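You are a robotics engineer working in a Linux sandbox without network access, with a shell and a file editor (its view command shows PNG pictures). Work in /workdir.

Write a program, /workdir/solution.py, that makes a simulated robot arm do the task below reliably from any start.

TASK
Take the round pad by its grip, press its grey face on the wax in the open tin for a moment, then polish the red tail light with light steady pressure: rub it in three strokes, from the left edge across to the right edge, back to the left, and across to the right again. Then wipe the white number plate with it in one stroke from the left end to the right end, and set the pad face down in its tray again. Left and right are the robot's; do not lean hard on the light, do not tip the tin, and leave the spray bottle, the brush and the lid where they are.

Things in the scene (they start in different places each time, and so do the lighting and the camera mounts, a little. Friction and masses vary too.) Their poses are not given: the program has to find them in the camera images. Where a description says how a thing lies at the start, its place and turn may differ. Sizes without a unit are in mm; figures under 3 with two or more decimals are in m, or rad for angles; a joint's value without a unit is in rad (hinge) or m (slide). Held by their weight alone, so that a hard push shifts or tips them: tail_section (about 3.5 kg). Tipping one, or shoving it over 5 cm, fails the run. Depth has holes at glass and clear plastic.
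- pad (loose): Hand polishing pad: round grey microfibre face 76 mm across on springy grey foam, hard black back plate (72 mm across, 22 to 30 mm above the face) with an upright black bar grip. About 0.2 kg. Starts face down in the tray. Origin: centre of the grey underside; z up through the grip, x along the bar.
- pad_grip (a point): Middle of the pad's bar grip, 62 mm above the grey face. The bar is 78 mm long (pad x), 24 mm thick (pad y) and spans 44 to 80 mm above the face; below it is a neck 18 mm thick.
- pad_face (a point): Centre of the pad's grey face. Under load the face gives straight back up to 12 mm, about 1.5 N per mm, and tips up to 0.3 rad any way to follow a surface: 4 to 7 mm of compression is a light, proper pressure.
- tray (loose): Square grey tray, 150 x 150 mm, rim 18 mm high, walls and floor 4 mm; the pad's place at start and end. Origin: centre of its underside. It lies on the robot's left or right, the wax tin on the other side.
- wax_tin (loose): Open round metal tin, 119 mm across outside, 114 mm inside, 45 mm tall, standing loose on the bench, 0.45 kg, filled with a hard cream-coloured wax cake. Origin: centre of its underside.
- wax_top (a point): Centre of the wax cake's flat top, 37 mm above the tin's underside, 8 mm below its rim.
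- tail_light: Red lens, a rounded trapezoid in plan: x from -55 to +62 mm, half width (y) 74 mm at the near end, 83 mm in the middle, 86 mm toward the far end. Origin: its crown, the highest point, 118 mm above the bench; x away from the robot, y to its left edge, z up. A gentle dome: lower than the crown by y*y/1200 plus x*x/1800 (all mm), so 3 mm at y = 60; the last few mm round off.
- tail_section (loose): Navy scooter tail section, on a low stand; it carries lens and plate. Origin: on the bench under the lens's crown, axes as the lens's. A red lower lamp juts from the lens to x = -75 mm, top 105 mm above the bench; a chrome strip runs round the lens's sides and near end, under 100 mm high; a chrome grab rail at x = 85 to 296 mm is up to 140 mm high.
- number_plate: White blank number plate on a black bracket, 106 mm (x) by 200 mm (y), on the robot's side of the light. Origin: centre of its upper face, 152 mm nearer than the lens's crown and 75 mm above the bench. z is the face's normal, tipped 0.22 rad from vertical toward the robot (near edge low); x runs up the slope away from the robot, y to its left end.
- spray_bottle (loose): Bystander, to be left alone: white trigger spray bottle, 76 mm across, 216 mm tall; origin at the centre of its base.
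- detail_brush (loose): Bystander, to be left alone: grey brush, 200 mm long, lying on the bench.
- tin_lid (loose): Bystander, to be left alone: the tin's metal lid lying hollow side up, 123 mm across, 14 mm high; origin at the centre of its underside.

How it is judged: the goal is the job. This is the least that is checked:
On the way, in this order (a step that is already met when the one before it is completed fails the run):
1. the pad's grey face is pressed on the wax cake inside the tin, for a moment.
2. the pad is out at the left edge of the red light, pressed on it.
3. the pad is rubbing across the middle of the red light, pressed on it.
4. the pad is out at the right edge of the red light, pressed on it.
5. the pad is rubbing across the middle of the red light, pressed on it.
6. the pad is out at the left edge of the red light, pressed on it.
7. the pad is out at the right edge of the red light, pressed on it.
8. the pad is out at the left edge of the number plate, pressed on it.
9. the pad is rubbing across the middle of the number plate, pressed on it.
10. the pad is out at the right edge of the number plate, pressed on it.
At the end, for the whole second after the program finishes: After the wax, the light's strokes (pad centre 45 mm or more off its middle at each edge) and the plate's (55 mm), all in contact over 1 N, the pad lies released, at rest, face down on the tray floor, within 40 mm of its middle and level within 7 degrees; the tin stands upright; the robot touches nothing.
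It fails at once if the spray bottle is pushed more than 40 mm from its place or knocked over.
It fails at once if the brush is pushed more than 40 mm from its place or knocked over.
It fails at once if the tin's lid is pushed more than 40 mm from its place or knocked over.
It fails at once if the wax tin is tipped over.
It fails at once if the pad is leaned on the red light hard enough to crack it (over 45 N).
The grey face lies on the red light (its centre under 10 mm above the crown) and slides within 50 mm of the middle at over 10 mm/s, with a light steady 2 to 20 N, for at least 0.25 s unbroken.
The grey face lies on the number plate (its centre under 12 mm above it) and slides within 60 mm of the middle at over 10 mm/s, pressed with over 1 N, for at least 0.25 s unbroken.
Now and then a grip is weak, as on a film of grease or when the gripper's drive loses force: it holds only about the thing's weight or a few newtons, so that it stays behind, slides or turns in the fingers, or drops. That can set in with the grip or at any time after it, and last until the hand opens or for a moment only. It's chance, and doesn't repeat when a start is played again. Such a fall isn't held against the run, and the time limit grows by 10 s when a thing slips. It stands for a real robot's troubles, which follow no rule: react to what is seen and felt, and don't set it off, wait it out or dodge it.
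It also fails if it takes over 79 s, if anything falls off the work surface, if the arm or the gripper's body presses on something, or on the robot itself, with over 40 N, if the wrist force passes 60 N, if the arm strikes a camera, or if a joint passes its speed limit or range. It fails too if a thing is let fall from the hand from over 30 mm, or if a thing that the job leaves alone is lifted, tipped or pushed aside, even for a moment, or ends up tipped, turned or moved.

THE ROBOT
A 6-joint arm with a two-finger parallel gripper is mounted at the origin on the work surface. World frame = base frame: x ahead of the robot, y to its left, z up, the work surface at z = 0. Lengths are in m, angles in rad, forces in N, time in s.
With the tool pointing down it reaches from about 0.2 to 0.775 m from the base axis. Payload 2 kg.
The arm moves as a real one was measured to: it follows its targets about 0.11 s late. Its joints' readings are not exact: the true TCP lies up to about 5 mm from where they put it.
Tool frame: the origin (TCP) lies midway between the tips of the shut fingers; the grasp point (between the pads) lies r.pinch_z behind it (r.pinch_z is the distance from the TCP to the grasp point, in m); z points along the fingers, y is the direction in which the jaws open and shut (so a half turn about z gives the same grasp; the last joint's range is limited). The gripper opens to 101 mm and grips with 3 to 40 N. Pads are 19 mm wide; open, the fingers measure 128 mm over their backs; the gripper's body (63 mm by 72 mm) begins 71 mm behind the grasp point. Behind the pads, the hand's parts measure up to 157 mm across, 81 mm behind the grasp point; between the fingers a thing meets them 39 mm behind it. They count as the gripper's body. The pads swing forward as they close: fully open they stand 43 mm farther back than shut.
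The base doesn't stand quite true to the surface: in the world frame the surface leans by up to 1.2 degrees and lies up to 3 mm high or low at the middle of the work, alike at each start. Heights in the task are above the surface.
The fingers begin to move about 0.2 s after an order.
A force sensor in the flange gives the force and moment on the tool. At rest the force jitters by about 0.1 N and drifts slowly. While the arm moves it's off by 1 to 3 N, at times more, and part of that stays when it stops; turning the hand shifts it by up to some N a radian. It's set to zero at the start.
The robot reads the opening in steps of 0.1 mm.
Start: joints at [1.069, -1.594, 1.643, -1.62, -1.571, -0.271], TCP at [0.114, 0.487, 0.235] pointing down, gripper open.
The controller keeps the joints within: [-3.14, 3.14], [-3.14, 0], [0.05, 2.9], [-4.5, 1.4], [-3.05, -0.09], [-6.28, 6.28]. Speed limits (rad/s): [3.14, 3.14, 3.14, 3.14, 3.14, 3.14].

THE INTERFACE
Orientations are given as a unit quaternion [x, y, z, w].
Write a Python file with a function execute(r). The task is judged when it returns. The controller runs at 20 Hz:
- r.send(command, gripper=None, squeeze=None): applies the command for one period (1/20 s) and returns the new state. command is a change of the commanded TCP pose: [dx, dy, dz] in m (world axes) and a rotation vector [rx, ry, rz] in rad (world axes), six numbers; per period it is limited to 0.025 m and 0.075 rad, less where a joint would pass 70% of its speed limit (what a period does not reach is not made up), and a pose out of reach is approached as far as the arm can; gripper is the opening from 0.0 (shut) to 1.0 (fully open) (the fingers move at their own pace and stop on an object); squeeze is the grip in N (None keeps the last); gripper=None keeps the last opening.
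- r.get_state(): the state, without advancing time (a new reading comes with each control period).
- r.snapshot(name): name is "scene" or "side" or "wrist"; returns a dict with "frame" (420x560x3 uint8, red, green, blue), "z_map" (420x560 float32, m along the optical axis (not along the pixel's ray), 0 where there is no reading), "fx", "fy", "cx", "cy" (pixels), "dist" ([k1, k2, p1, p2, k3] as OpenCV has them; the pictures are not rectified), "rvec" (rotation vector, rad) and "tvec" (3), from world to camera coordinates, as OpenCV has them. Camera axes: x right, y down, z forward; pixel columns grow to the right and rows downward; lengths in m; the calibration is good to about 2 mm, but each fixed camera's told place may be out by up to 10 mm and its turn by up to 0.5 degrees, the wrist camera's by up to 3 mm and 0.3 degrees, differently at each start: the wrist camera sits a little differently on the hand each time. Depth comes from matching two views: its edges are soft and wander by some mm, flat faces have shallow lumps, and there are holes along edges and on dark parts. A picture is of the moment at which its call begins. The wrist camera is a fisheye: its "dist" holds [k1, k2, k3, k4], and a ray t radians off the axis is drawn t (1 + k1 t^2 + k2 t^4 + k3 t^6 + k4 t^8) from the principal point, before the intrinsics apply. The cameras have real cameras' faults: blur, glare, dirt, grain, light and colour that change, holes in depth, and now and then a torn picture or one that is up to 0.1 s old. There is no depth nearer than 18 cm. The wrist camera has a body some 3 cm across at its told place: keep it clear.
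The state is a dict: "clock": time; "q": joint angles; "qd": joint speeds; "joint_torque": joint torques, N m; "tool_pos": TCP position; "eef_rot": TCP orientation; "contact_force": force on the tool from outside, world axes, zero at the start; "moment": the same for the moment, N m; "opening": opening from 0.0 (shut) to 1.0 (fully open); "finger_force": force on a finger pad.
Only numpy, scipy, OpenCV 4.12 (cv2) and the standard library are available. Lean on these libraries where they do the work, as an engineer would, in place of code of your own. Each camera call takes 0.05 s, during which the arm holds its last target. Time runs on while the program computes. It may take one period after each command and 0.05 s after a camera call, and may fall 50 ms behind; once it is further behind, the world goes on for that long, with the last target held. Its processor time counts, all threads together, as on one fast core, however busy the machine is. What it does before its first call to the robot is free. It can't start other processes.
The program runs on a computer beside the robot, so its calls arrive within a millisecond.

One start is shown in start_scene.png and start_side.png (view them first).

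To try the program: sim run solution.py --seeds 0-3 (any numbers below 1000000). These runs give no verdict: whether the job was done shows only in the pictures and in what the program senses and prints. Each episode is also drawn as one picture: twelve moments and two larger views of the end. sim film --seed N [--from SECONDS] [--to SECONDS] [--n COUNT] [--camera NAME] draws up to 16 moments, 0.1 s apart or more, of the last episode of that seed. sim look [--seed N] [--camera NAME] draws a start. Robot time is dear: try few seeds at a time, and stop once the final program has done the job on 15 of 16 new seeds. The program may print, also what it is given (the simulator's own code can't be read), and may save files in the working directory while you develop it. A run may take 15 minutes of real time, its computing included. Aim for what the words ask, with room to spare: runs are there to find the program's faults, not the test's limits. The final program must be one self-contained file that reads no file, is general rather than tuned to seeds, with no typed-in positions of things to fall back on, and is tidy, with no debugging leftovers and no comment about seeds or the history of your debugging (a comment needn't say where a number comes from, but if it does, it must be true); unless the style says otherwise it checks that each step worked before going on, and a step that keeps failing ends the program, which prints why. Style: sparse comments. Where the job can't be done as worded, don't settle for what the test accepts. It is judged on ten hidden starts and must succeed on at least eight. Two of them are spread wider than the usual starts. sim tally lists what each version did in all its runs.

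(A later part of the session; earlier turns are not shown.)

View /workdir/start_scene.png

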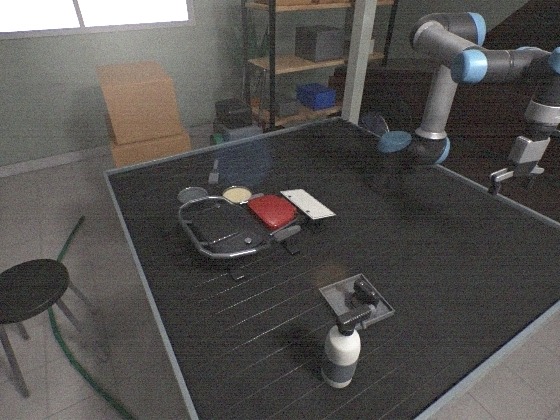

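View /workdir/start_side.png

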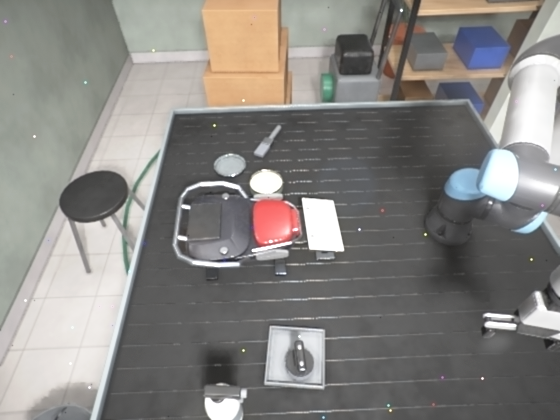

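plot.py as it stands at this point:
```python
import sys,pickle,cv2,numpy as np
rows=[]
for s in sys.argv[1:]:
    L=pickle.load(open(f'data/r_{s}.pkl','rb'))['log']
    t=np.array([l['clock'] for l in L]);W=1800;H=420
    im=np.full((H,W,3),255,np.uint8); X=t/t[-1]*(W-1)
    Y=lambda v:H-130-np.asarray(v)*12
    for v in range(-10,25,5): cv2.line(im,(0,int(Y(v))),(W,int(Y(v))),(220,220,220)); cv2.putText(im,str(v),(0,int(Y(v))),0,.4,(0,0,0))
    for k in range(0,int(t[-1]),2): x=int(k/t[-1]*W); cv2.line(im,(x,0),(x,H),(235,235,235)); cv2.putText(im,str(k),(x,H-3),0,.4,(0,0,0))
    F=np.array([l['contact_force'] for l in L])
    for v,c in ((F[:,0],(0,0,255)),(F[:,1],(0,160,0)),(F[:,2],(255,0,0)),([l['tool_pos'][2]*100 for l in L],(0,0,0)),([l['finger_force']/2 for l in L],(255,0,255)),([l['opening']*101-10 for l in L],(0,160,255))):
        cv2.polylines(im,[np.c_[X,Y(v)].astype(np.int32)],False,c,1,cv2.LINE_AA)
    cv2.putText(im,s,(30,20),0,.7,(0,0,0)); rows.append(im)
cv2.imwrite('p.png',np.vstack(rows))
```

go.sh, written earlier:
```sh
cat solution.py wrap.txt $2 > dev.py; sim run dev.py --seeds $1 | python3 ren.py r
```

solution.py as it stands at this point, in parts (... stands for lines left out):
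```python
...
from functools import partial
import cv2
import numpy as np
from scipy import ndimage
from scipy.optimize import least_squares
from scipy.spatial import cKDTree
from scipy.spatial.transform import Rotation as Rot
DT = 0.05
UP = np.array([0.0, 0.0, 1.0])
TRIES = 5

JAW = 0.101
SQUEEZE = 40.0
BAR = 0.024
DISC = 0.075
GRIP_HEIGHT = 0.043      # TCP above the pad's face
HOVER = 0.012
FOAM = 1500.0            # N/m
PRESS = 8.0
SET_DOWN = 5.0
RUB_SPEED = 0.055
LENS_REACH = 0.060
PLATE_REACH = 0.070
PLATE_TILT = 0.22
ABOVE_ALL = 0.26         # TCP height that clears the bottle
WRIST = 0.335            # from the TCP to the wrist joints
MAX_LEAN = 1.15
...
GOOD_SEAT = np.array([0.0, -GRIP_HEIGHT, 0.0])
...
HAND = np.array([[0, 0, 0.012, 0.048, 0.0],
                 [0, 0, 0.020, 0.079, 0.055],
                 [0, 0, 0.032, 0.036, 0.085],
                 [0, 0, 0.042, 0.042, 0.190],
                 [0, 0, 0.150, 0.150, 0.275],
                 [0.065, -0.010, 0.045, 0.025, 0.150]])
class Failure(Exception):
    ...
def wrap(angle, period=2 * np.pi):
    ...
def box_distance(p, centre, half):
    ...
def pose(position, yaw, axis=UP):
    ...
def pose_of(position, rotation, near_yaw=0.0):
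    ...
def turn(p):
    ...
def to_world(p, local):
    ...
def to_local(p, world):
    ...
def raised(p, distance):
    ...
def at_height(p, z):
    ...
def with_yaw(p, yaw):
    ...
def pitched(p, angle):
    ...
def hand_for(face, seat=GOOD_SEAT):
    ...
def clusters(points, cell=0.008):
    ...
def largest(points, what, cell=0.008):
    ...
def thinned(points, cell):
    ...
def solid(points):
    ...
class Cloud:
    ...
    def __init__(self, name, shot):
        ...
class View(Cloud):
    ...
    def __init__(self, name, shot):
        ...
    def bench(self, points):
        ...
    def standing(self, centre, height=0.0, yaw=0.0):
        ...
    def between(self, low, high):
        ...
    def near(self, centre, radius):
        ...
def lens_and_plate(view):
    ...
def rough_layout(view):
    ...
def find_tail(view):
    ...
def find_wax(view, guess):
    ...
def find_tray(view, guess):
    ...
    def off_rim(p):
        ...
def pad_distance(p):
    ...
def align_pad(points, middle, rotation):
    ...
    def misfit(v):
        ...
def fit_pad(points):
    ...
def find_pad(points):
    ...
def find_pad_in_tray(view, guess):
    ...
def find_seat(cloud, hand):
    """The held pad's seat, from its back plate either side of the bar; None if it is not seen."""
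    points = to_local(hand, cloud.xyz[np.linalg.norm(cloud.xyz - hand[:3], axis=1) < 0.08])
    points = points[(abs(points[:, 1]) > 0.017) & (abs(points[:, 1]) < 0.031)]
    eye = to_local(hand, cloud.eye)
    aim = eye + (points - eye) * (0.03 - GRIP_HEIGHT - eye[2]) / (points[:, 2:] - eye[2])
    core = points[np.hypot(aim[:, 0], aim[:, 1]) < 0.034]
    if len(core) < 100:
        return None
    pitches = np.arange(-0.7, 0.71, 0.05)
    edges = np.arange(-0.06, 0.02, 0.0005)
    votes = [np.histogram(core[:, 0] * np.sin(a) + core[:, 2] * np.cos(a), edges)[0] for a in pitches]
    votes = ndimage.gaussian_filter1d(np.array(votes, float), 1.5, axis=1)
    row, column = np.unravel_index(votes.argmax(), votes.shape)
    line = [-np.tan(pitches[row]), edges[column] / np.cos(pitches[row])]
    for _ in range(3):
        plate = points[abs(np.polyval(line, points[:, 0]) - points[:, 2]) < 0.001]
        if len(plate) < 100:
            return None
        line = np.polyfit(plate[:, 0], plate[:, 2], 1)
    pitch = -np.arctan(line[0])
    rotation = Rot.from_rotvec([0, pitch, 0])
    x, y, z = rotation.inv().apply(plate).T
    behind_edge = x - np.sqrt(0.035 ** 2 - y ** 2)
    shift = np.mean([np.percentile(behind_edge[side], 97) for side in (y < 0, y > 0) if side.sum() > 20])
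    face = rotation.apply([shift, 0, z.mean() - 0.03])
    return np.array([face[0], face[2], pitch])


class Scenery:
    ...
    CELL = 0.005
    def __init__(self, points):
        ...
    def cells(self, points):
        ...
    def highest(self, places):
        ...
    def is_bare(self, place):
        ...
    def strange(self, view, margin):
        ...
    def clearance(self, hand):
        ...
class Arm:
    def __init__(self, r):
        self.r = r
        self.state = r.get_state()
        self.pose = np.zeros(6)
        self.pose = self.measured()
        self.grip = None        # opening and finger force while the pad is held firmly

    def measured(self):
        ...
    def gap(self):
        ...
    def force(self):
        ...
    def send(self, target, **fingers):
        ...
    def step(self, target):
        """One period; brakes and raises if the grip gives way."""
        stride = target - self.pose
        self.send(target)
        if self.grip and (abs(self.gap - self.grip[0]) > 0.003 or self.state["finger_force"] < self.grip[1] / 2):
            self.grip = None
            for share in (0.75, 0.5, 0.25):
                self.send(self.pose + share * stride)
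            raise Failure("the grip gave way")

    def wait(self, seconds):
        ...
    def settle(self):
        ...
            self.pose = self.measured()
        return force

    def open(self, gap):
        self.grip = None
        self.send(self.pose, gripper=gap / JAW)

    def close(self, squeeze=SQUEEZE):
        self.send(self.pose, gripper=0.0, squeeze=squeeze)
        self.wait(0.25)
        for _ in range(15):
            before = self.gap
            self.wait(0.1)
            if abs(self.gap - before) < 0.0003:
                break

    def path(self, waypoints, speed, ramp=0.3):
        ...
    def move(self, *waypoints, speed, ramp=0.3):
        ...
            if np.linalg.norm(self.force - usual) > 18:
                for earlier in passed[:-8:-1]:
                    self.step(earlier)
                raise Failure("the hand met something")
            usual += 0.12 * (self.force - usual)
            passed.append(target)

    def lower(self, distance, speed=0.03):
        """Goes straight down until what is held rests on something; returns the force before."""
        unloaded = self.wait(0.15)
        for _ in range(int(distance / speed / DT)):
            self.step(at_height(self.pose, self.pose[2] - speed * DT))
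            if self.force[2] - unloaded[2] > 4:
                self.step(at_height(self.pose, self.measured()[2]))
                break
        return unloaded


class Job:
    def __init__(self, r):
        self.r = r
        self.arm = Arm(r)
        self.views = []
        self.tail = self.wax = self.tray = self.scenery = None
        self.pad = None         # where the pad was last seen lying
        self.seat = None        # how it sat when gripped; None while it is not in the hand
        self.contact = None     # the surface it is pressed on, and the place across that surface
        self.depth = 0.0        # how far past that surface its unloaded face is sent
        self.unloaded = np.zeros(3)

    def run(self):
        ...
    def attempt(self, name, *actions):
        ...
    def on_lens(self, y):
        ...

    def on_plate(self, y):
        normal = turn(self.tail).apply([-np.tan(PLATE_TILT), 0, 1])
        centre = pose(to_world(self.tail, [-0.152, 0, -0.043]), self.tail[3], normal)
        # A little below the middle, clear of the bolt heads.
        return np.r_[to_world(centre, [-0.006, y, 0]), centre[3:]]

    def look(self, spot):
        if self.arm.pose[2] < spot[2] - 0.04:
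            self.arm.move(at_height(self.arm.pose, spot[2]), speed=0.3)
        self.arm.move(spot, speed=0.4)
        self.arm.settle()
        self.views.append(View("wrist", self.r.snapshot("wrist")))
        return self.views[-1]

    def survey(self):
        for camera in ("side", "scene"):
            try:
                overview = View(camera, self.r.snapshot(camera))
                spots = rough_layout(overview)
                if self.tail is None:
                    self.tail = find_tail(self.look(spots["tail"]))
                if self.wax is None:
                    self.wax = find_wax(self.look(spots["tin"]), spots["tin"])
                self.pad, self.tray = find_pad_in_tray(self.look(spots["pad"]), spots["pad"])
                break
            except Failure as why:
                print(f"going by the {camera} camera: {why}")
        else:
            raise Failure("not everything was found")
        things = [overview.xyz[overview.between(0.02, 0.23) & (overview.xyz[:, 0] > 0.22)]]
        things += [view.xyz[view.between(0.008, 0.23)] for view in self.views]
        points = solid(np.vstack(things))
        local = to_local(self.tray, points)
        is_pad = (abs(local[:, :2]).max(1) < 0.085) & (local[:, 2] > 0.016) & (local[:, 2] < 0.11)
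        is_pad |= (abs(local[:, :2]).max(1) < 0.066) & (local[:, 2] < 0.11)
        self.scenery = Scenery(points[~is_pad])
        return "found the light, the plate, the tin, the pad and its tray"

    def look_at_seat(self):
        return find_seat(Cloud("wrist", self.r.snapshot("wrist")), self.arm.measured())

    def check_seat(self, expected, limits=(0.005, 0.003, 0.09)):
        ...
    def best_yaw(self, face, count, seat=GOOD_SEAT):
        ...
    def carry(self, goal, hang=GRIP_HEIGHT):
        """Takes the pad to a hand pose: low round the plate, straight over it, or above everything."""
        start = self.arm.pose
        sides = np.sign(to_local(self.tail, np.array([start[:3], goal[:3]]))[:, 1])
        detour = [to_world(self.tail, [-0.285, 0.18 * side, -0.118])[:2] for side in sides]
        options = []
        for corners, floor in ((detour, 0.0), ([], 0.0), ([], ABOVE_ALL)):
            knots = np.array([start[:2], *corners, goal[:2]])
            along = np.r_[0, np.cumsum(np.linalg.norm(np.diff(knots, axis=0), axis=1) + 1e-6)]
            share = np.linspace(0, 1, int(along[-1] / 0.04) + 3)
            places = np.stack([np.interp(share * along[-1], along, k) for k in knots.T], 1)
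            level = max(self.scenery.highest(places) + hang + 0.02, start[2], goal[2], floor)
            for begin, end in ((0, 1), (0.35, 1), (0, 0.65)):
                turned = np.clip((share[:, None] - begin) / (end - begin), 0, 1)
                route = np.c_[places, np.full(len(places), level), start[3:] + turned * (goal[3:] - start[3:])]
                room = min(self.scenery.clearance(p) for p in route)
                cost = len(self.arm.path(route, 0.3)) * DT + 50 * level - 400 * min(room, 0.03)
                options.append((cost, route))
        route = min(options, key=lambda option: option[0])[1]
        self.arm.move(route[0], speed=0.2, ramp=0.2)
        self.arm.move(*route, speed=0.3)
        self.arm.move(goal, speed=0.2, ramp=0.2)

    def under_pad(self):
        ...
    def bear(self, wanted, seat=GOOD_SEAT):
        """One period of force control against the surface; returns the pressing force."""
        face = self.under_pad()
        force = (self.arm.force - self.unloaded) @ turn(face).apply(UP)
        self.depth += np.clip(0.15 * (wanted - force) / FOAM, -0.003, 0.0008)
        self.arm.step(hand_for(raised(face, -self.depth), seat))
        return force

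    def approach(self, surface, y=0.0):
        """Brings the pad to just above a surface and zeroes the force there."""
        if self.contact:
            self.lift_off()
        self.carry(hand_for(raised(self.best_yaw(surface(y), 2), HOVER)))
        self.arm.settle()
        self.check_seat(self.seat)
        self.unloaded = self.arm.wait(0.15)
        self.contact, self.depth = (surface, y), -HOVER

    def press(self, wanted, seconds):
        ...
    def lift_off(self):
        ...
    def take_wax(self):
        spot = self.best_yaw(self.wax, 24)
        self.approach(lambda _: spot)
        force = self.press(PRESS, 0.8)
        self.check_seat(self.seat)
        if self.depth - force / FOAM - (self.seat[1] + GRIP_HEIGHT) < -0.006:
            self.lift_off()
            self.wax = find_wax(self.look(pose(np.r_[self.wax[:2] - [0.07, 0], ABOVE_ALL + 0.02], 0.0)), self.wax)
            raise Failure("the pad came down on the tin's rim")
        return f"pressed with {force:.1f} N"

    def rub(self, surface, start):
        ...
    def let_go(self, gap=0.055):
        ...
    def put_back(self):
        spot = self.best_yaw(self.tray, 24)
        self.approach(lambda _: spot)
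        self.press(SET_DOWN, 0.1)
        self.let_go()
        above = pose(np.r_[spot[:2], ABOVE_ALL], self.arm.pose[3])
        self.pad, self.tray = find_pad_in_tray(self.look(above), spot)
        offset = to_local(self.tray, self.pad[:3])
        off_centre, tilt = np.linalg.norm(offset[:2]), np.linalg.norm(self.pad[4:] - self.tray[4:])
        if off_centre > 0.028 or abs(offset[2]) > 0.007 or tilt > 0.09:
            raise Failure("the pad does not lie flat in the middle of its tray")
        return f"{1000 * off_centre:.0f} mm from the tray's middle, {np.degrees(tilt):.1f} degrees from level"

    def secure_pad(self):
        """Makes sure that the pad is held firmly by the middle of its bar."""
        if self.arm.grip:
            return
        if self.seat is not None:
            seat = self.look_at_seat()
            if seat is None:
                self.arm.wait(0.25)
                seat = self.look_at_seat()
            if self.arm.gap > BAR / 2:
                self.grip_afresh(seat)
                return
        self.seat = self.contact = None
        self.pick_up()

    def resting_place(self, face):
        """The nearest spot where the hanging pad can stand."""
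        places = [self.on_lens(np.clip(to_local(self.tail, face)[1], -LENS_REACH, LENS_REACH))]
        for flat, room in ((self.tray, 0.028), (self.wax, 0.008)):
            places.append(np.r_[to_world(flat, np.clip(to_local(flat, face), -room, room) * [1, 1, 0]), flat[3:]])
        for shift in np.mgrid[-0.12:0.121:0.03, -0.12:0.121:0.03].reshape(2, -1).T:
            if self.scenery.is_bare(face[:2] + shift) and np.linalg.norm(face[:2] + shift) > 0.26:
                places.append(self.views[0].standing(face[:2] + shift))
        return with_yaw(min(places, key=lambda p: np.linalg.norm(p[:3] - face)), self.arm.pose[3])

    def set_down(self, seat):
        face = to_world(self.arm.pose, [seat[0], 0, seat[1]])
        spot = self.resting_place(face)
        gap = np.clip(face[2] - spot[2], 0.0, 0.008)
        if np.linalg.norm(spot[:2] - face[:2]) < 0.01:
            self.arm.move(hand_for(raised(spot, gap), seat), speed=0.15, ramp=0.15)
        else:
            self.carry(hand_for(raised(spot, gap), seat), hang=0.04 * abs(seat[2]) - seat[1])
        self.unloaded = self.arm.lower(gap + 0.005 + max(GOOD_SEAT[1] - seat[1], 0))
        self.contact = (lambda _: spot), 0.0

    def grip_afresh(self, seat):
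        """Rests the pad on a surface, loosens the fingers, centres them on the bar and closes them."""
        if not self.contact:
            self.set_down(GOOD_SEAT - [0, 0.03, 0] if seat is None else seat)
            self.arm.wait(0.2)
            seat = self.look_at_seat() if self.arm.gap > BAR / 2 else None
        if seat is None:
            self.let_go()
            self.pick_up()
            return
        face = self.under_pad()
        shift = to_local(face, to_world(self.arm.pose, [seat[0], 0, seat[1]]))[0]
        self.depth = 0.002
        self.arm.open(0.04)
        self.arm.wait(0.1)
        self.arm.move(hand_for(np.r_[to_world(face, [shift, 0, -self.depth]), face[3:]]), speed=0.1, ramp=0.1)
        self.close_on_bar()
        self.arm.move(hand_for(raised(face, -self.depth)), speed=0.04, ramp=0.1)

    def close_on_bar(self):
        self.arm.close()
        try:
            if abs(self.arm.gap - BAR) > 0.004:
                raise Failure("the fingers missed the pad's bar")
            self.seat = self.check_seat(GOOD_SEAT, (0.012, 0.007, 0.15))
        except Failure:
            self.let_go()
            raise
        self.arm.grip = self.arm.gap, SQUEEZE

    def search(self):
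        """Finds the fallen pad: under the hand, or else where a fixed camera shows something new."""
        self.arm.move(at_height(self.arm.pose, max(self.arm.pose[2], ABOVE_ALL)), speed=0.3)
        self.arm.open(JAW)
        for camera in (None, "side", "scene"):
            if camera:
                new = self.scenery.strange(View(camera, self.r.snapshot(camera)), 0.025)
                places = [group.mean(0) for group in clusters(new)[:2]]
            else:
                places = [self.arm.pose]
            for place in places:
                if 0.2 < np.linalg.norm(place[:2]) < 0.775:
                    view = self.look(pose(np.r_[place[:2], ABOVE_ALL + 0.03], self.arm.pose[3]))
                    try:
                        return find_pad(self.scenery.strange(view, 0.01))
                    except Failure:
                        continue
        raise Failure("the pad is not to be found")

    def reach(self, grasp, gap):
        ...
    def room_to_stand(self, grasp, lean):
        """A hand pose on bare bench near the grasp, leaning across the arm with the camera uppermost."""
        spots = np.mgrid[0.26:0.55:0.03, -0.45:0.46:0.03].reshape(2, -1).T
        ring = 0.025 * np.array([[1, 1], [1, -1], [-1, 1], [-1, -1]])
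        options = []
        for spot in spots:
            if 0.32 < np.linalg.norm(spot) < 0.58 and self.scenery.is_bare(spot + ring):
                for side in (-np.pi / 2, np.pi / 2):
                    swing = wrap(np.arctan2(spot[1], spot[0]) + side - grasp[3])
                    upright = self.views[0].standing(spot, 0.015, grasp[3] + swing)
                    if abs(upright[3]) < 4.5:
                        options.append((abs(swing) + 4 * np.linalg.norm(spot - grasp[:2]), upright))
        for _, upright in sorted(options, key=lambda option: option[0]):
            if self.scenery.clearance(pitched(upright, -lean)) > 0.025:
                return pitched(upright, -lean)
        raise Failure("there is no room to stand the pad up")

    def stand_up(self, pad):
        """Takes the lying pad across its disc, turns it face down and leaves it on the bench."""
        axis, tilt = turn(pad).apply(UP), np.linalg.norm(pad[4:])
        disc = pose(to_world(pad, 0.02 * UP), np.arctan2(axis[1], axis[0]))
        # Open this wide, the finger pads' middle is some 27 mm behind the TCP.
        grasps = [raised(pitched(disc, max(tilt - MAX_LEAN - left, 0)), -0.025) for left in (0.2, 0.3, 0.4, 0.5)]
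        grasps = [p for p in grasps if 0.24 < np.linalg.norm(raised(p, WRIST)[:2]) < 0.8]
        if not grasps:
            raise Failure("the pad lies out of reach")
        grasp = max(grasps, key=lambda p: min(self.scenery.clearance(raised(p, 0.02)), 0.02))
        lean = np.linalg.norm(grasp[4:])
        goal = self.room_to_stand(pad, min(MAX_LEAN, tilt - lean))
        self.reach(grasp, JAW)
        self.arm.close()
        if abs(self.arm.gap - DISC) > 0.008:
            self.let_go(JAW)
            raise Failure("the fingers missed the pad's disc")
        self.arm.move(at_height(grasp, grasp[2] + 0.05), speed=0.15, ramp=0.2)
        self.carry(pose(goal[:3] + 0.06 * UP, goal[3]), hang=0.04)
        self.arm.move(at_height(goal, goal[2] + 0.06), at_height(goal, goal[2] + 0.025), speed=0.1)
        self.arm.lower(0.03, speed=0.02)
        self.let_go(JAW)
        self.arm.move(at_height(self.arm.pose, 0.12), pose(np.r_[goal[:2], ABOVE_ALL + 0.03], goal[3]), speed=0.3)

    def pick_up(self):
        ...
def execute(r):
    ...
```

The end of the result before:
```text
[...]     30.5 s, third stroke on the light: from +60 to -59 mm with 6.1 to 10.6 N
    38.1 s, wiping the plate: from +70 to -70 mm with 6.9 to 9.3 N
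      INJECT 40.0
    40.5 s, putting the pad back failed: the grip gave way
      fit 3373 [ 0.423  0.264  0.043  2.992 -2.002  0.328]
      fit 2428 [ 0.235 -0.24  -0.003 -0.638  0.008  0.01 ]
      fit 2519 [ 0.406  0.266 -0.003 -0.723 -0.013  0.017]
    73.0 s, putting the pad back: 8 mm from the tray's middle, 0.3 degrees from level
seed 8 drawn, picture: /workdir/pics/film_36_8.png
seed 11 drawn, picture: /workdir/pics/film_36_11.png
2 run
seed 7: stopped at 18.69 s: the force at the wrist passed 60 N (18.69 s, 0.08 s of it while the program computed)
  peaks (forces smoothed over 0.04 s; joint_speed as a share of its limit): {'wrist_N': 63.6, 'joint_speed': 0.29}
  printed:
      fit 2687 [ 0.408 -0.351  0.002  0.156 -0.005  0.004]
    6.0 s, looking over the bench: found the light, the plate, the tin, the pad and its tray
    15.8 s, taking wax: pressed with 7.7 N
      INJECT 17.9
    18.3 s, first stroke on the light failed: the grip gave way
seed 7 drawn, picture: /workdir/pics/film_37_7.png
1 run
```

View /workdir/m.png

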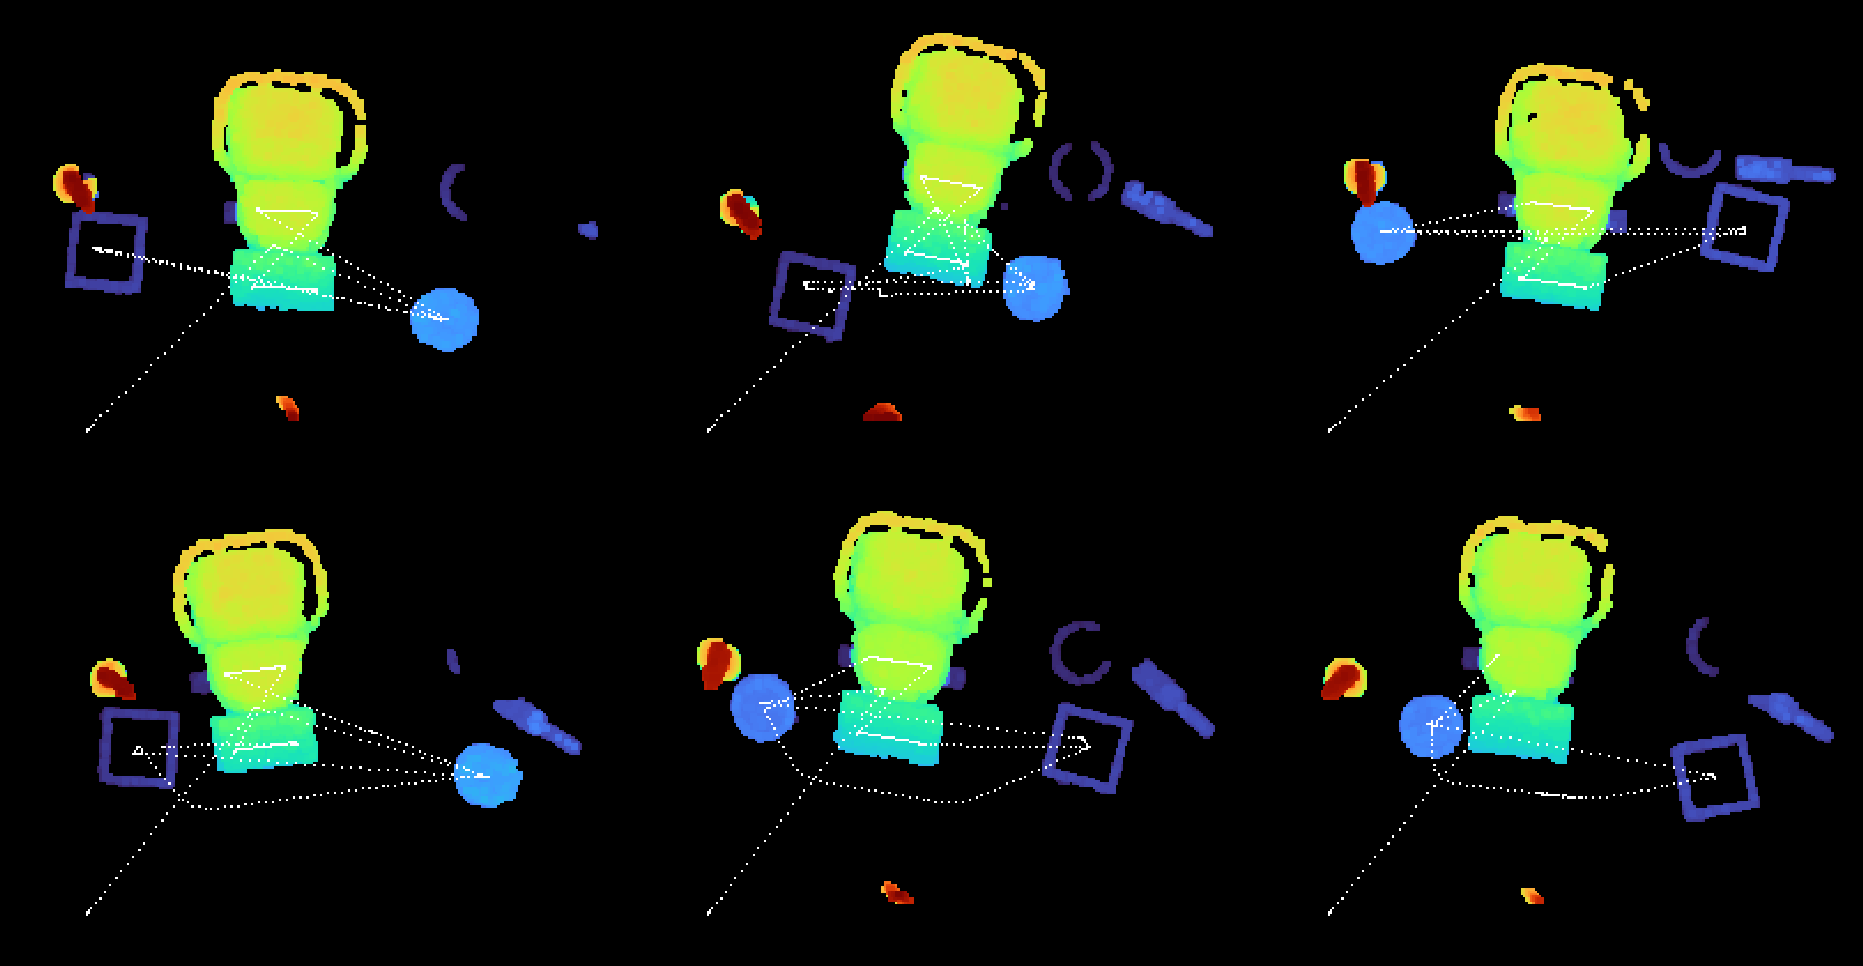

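```bash
cd /workdir; cp $(sim film --seed 7 --from 17.9 --to 18.7 --n 8 | grep -o '/workdir.*png') a.png;  cp $(sim film --seed 11 --from 42 --to 64 --n 16 | grep -o '/workdir.*png') b.png; python3 plot.py 11
```

View /workdir/a.png

View /workdir/b.png

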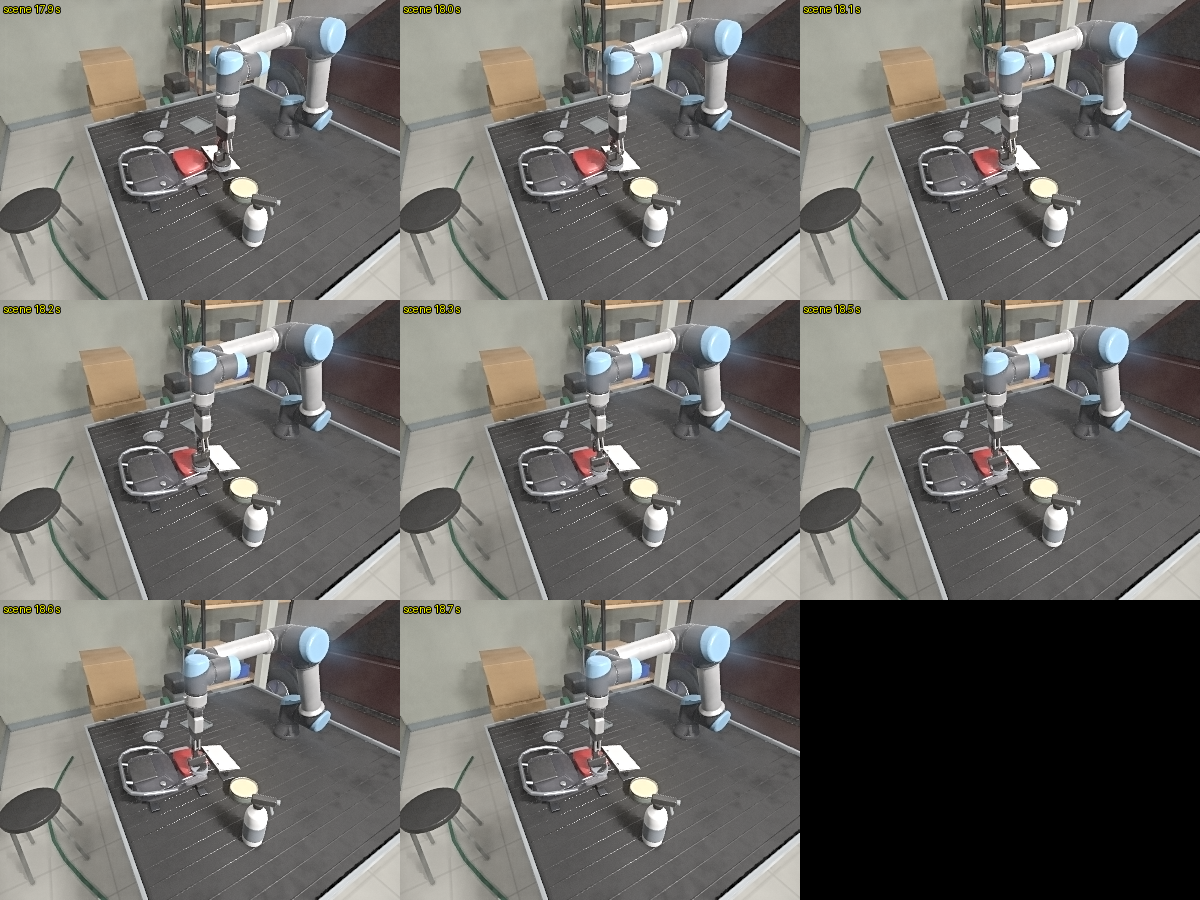

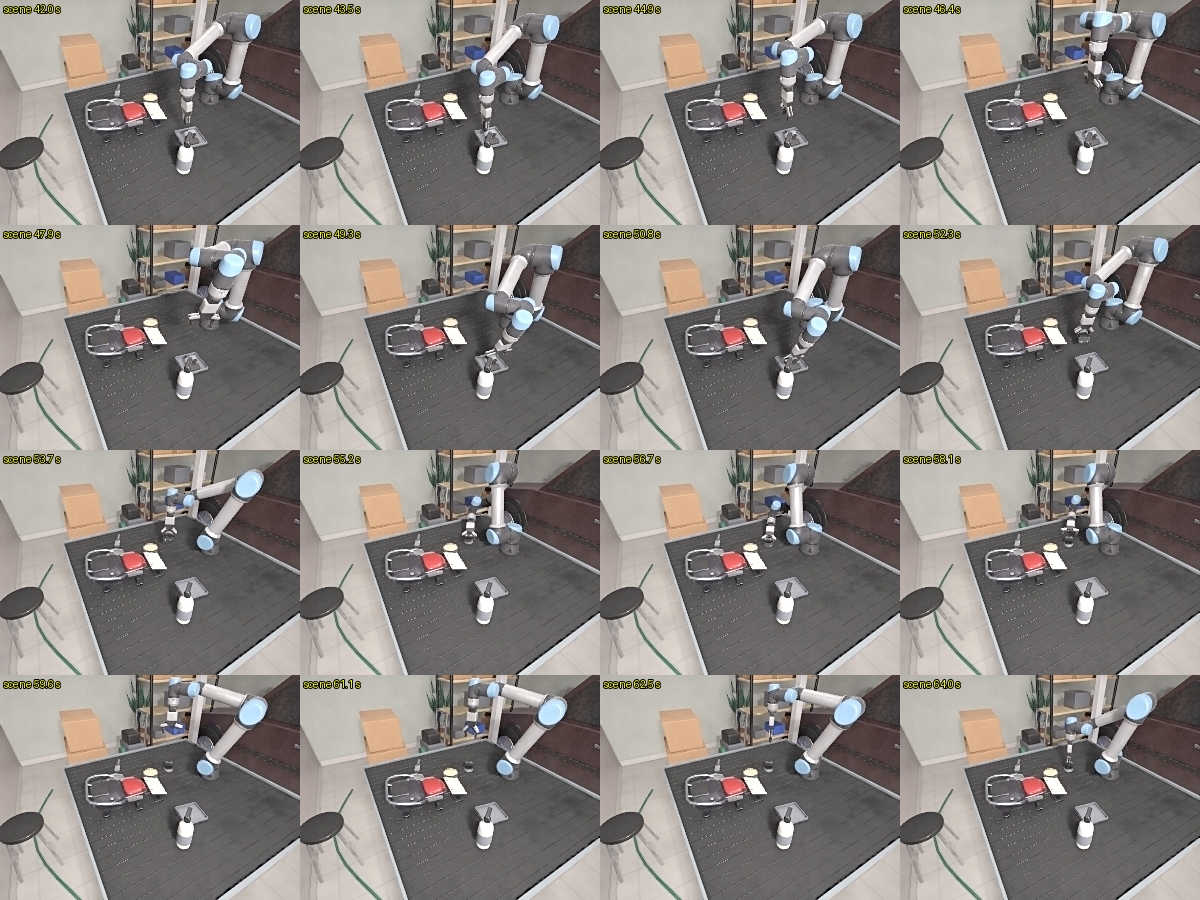

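```bash
cd /workdir; python3 - <<'E'
s=open('solution.py').read()
def rep(a,b):
    global s
    assert s.count(a)==1,a
    s=s.replace(a,b)
def block(a,b,new):
    global s
    i=s.index(a); j=s.index(b,i); s=s[:i]+new+s[j:]
rep("HOVER = 0.012\n","LOWEST_HANG = 0.080      # the same when the pad is about to slide out\nHOVER = 0.012\n")
rep("        self.grip = None        # opening and finger force while the pad is held firmly\n",
    "        self.closed = False\n        self.grip = None        # the fingers' gap while they hold firmly\n")
rep("(abs(self.gap - self.grip[0]) > 0.003 or self.state[\"finger_force\"] < self.grip[1] / 2)","(abs(self.gap - self.grip) > 0.002 or self.state[\"finger_force\"] < 0.6 * SQUEEZE)")
rep("self.arm.grip = self.arm.gap, SQUEEZE","self.arm.grip = self.arm.gap")
rep("        self.grip = None\n        self.send(self.pose, gripper=gap / JAW)","        self.closed, self.grip = False, None\n        self.send(self.pose, gripper=gap / JAW)")
block("    def close(self","    def path(",'''    def close(self):
        self.closed = True
        self.send(self.pose, gripper=0.0, squeeze=SQUEEZE)
        self.wait(0.25)
        self.holds_something()
        self.wait(0.1)

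    def holds_something(self):
        """Lets the closing fingers come to rest and tells whether a thing stopped them."""
        for _ in range(25 if self.closed else 0):
            before = self.gap
            self.send(self.pose)
            if self.gap < BAR / 2:
                break
            if abs(self.gap - before) < 0.0003 and self.state["finger_force"] > 0.5:
                return True
        return False

''')
block("    def lower(self","\n\nclass Job",'''    def lower(self, floor, speed):
        """Goes straight down until what is held rests on something; returns the force before."""
        unloaded = self.wait(0.15)
        while self.pose[2] > floor:
            self.step(at_height(self.pose, self.pose[2] - speed * DT))
            if self.force[2] - unloaded[2] > 4:
                self.step(at_height(self.pose, self.measured()[2]))
                break
            if self.gap < BAR / 2:
                raise Failure("the pad fell")
        return unloaded
''')
rep("        if len(plate) < 100:\n","        if len(plate) < max(100, 0.4 * len(core)):\n")
rep("        self.views = []\n","        self.views = []\n        self.mount = None       # a hand pose and the wrist camera's pose that goes with it\n")
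block("    def look(self, spot)","    def survey",'''    def look(self, spot, find, *hints):
        """Applies a finder to the wrist camera's view from a hand pose, with a second picture if need be."""
        if self.arm.pose[2] < spot[2] - 0.06:
            self.arm.move(at_height(self.arm.pose, spot[2]), speed=0.3)
        self.arm.move(spot, speed=0.4)
        self.arm.settle()
        for last in (False, True):
            shot = self.r.snapshot("wrist")
            self.mount = self.mount or (self.arm.measured(), {key: shot[key] for key in ("rvec", "tvec")})
            try:
                view = View("wrist", shot)
                found = find(view, *hints)
                self.views.append(view)
                return found
            except Failure:
                if last:
                    raise

''')
rep('find_tail(self.look(spots["tail"]))','self.look(spots["tail"], find_tail)')
rep('find_wax(self.look(spots["tin"]), spots["tin"])','self.look(spots["tin"], find_wax, spots["tin"])')
rep('find_pad_in_tray(self.look(spots["pad"]), spots["pad"])','self.look(spots["pad"], find_pad_in_tray, spots["pad"])')
rep("            self.wax = find_wax(self.look(pose(np.r_[self.wax[:2] - [0.07, 0], ABOVE_ALL + 0.02], 0.0)), self.wax)\n",
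    "            behind = pose(np.r_[self.wax[:2] - [0.07, 0], ABOVE_ALL + 0.02], 0.0)\n            self.wax = self.look(behind, find_wax, self.wax)\n")
rep("find_pad_in_tray(self.look(above), spot)","self.look(above, find_pad_in_tray, spot)")
block("                    view = self.look(pose(np.r_[place","                    except Failure:","""                    above = pose(np.r_[place[:2], ABOVE_ALL + 0.03], self.arm.pose[3])
                    try:
                        return self.look(above, lambda view: find_pad(self.scenery.strange(view, 0.01)))
""")
rep("""        return find_seat(Cloud("wrist", self.r.snapshot("wrist")), self.arm.measured())""",
"""        hand, camera = self.mount
        return find_seat(Cloud("wrist", {**self.r.snapshot("wrist"), **camera}), hand)""")
rep("Takes the pad to a hand pose:","Takes the pad to above a hand pose:")
rep("hang + 0.02, start","hang + 0.025, start")
rep("        self.arm.move(*route, speed=0.3)\n        self.arm.move(goal, speed=0.2, ramp=0.2)\n","        self.arm.move(*route, speed=0.3)\n")
rep("        self.arm.move(route[0], speed=0.2, ramp=0.2)\n","        self.arm.move(route[0], speed=0.2, ramp=0.2)\n        if self.holds_bar():\n            self.check_seat(self.seat)\n")
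rep("        self.carry(hand_for(raised(self.best_yaw(surface(y), 2), HOVER)))\n",
"""        hover = hand_for(raised(self.best_yaw(surface(y), 2), HOVER))
        self.carry(hover)
        self.check_seat(self.seat)
        self.arm.move(hover, speed=0.15, ramp=0.2)
""")
block("    def secure_pad","    def resting_place",'''    def holds_bar(self):
        return self.arm.grip is not None and self.seat is not None

    def secure_pad(self):
        """Makes sure that the pad is held firmly by the middle of its bar."""
        if self.holds_bar():
            return
        self.arm.grip = None
        if self.arm.holds_something():
            if not self.contact:
                self.set_down()
            seat = self.look_at_seat()
            if seat is not None and self.seat is not None:
                self.grip_afresh(seat)
                return
            self.let_go(JAW)
        self.seat = self.contact = None
        self.pick_up()

''')
block("    def set_down(","        face = self.under_pad()\n        shift",'''    def set_down(self):
        """Rests a loosely held pad, allowing for it to slide further on the way."""
        seat = self.look_at_seat()
        speed = 0.035
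        if seat is None:
            seat, speed = GOOD_SEAT, 0.015
        face = to_world(self.arm.pose, [seat[0], 0, seat[1]])
        spot = self.resting_place(face)
        goal = hand_for(spot, seat)
        if np.linalg.norm(spot[:2] - face[:2]) > 0.008:
            self.carry(goal, hang=LOWEST_HANG - 0.02)
        self.arm.move(at_height(goal, min(self.arm.pose[2], spot[2] + LOWEST_HANG)), speed=0.15, ramp=0.1)
        self.unloaded = self.arm.lower(min(goal[2], spot[2] + GRIP_HEIGHT) - 0.005, speed)
        self.contact = (lambda _: spot), 0.0
        self.arm.wait(0.2)

    def grip_afresh(self, seat):
        """Loosens the fingers round the resting pad, centres them on the bar and closes them."""
''')
rep("options.append((abs(swing) + 4 * np.linalg.norm(spot - grasp[:2]), upright))","options.append((abs(swing) + 8 * np.linalg.norm(spot - grasp[:2]), upright))")
rep("        self.arm.move(at_height(grasp, grasp[2] + 0.05)","        self.arm.grip = self.arm.gap\n        self.arm.move(at_height(grasp, grasp[2] + 0.05)")
rep("self.arm.lower(0.03, speed=0.02)","self.arm.lower(goal[2] - 0.005, speed=0.02)")
rep("new = self.scenery.strange(View(camera, self.r.snapshot(camera)), 0.025)\n                places = [group.mean(0) for group in clusters(new)[:2]]",
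    "new = self.scenery.strange(View(camera, self.r.snapshot(camera)), 0.025)\n                places = [group.mean(0) for group in clusters(new[np.hypot(*new[:, :2].T) > 0.22])[:3]]")
open('solution.py','w').write(s)
E
cat > inj3.txt <<'E'
_S=dict(t=[],k=0,n=0)
_press=Job.press
def _p(self,w,sec):
    o=_press(self,w,sec); _S['n']+=1
    if _S['n'] in (3,6): _S['t']=[self.arm.state['clock']+.7]; _S['k']=0
    return o
Job.press=_p
def _inject(s,k):
    if _S['t'] and s.r.get_state()['clock']>_S['t'][0]:
        _S['t']=[]; print('  INJECT weak'); return dict(gripper=0.,squeeze=3.)
    return k
E
sh go.sh 7,13,16 inj2.txt; sh go.sh 14 inj3.txt
```

```text
seed 7: ran (70.56 s, 0.41 s of it while the program computed)
  peaks (forces smoothed over 0.04 s; joint_speed as a share of its limit): {'wrist_N': 10.29, 'joint_speed': 0.33}
  printed:
      fit 2708 [ 0.408 -0.351  0.002  0.178 -0.004  0.005]
    5.5 s, looking over the bench: found the light, the plate, the tin, the pad and its tray
    15.7 s, taking wax: pressed with 7.8 N
      INJECT 17.7
    18.1 s, first stroke on the light failed: the grip gave way
      fit 3229 [ 0.657  0.217  0.039  3.017 -1.992  0.316]
      fit 2389 [ 0.333 -0.182 -0.002 -0.384 -0.009  0.012]
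    46.9 s, first stroke on the light: from +60 to -59 mm with 5.7 to 10.3 N
    49.8 s, second stroke on the light: from -60 to +59 mm with 5.6 to 9.6 N
    52.7 s, third stroke on the light: from +60 to -59 mm with 5.8 to 11.3 N
    60.7 s, wiping the plate: from +70 to -70 mm with 6.6 to 9.4 N
      fit 2654 [ 0.409 -0.351  0.002 -0.069  0.005  0.009]
    69.1 s, putting the pad back: 4 mm from the tray's middle, 0.3 degrees from level
seed 13: ran (55.16 s, 0.21 s of it while the program computed)
  peaks (forces smoothed over 0.04 s; joint_speed as a share of its limit): {'wrist_N': 8.36, 'joint_speed': 0.44}
  printed:
      fit 2695 [ 0.545 -0.355  0.002  1.098  0.    -0.002]
    5.9 s, looking over the bench: found the light, the plate, the tin, the pad and its tray
    17.2 s, taking wax: pressed with 7.9 N
      INJECT 19.3
    19.8 s, first stroke on the light failed: the grip gave way
      fit 1858 [ 0.65   0.228  0.     0.018 -0.046 -0.208]
    31.4 s, first stroke on the light: from +60 to -59 mm with 5.6 to 10.5 N
    34.4 s, second stroke on the light: from -60 to +59 mm with 5.4 to 9.4 N
    37.2 s, third stroke on the light: from +60 to -59 mm with 6.2 to 10.5 N
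    45.1 s, wiping the plate: from +70 to -70 mm with 6.7 to 9.5 N
      fit 2656 [ 0.55  -0.341  0.002 -0.046 -0.001  0.007]
    53.7 s, putting the pad back: 1 mm from the tray's middle, 0.2 degrees from level
seed 16: ran (83.11 s, 0.56 s of it while the program computed)
  peaks (forces smoothed over 0.04 s; joint_speed as a share of its limit): {'wrist_N': 10.7, 'joint_speed': 0.4}
  printed:
      fit 2458 [ 0.504 -0.191  0.002  1.422  0.004  0.005]
    5.3 s, looking over the bench: found the light, the plate, the tin, the pad and its tray
    16.1 s, taking wax: pressed with 7.6 N
      INJECT 18.2
    18.6 s, first stroke on the light failed: the grip gave way
      fit 2872 [ 0.669  0.167  0.043 -2.879 -1.999 -0.525]
    24.9 s, first stroke on the light failed: the grip gave way
      fit 3433 [ 0.73   0.21   0.04  -2.901 -1.965 -0.458]
      fit 2342 [ 0.394  0.241 -0.004  0.501 -0.005  0.006]
    60.3 s, first stroke on the light: from +60 to -59 mm with 6.1 to 10.4 N
    63.2 s, second stroke on the light: from -60 to +59 mm with 5.4 to 9.2 N
    66.1 s, third stroke on the light: from +60 to -59 mm with 6.6 to 10.2 N
    74.0 s, wiping the plate: from +70 to -70 mm with 6.8 to 9.2 N
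      fit 2557 [ 0.52  -0.198  0.002 -0.126  0.007  0.   ]
    81.7 s, putting the pad back: 1 mm from the tray's middle, 0.6 degrees from level
seed 7 drawn, picture: /workdir/pics/film_40_7.png
seed 13 drawn, picture: /workdir/pics/film_40_13.png
seed 16 drawn, picture: /workdir/pics/film_40_16.png
3 run
seed 14: ran (55.63 s, 0.12 s of it while the program computed)
  peaks (forces smoothed over 0.04 s; joint_speed as a share of its limit): {'wrist_N': 9.1, 'joint_speed': 0.36}
  printed:
    5.8 s, looking over the bench: found the light, the plate, the tin, the pad and its tray
    16.7 s, taking wax: pressed with 7.6 N
    24.8 s, first stroke on the light: from +60 to -59 mm with 6.2 to 11.8 N
      INJECT weak
    26.1 s, second stroke on the light failed: the grip gave way
    29.7 s, second stroke on the light failed: the pad does not sit right in the fingers
    32.7 s, second stroke on the light: from +34 to +59 mm with 5.8 to 9.3 N
      INJECT weak
    34.0 s, third stroke on the light failed: the grip gave way
    37.9 s, third stroke on the light: from +29 to -60 mm with 6.7 to 10.4 N
    45.5 s, wiping the plate: from +70 to -70 mm with 6.8 to 9.9 N
    54.2 s, putting the pad back: 2 mm from the tray's middle, 0.3 degrees from level
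seed 14 drawn, picture: /workdir/pics/film_41_14.png
1 run
```

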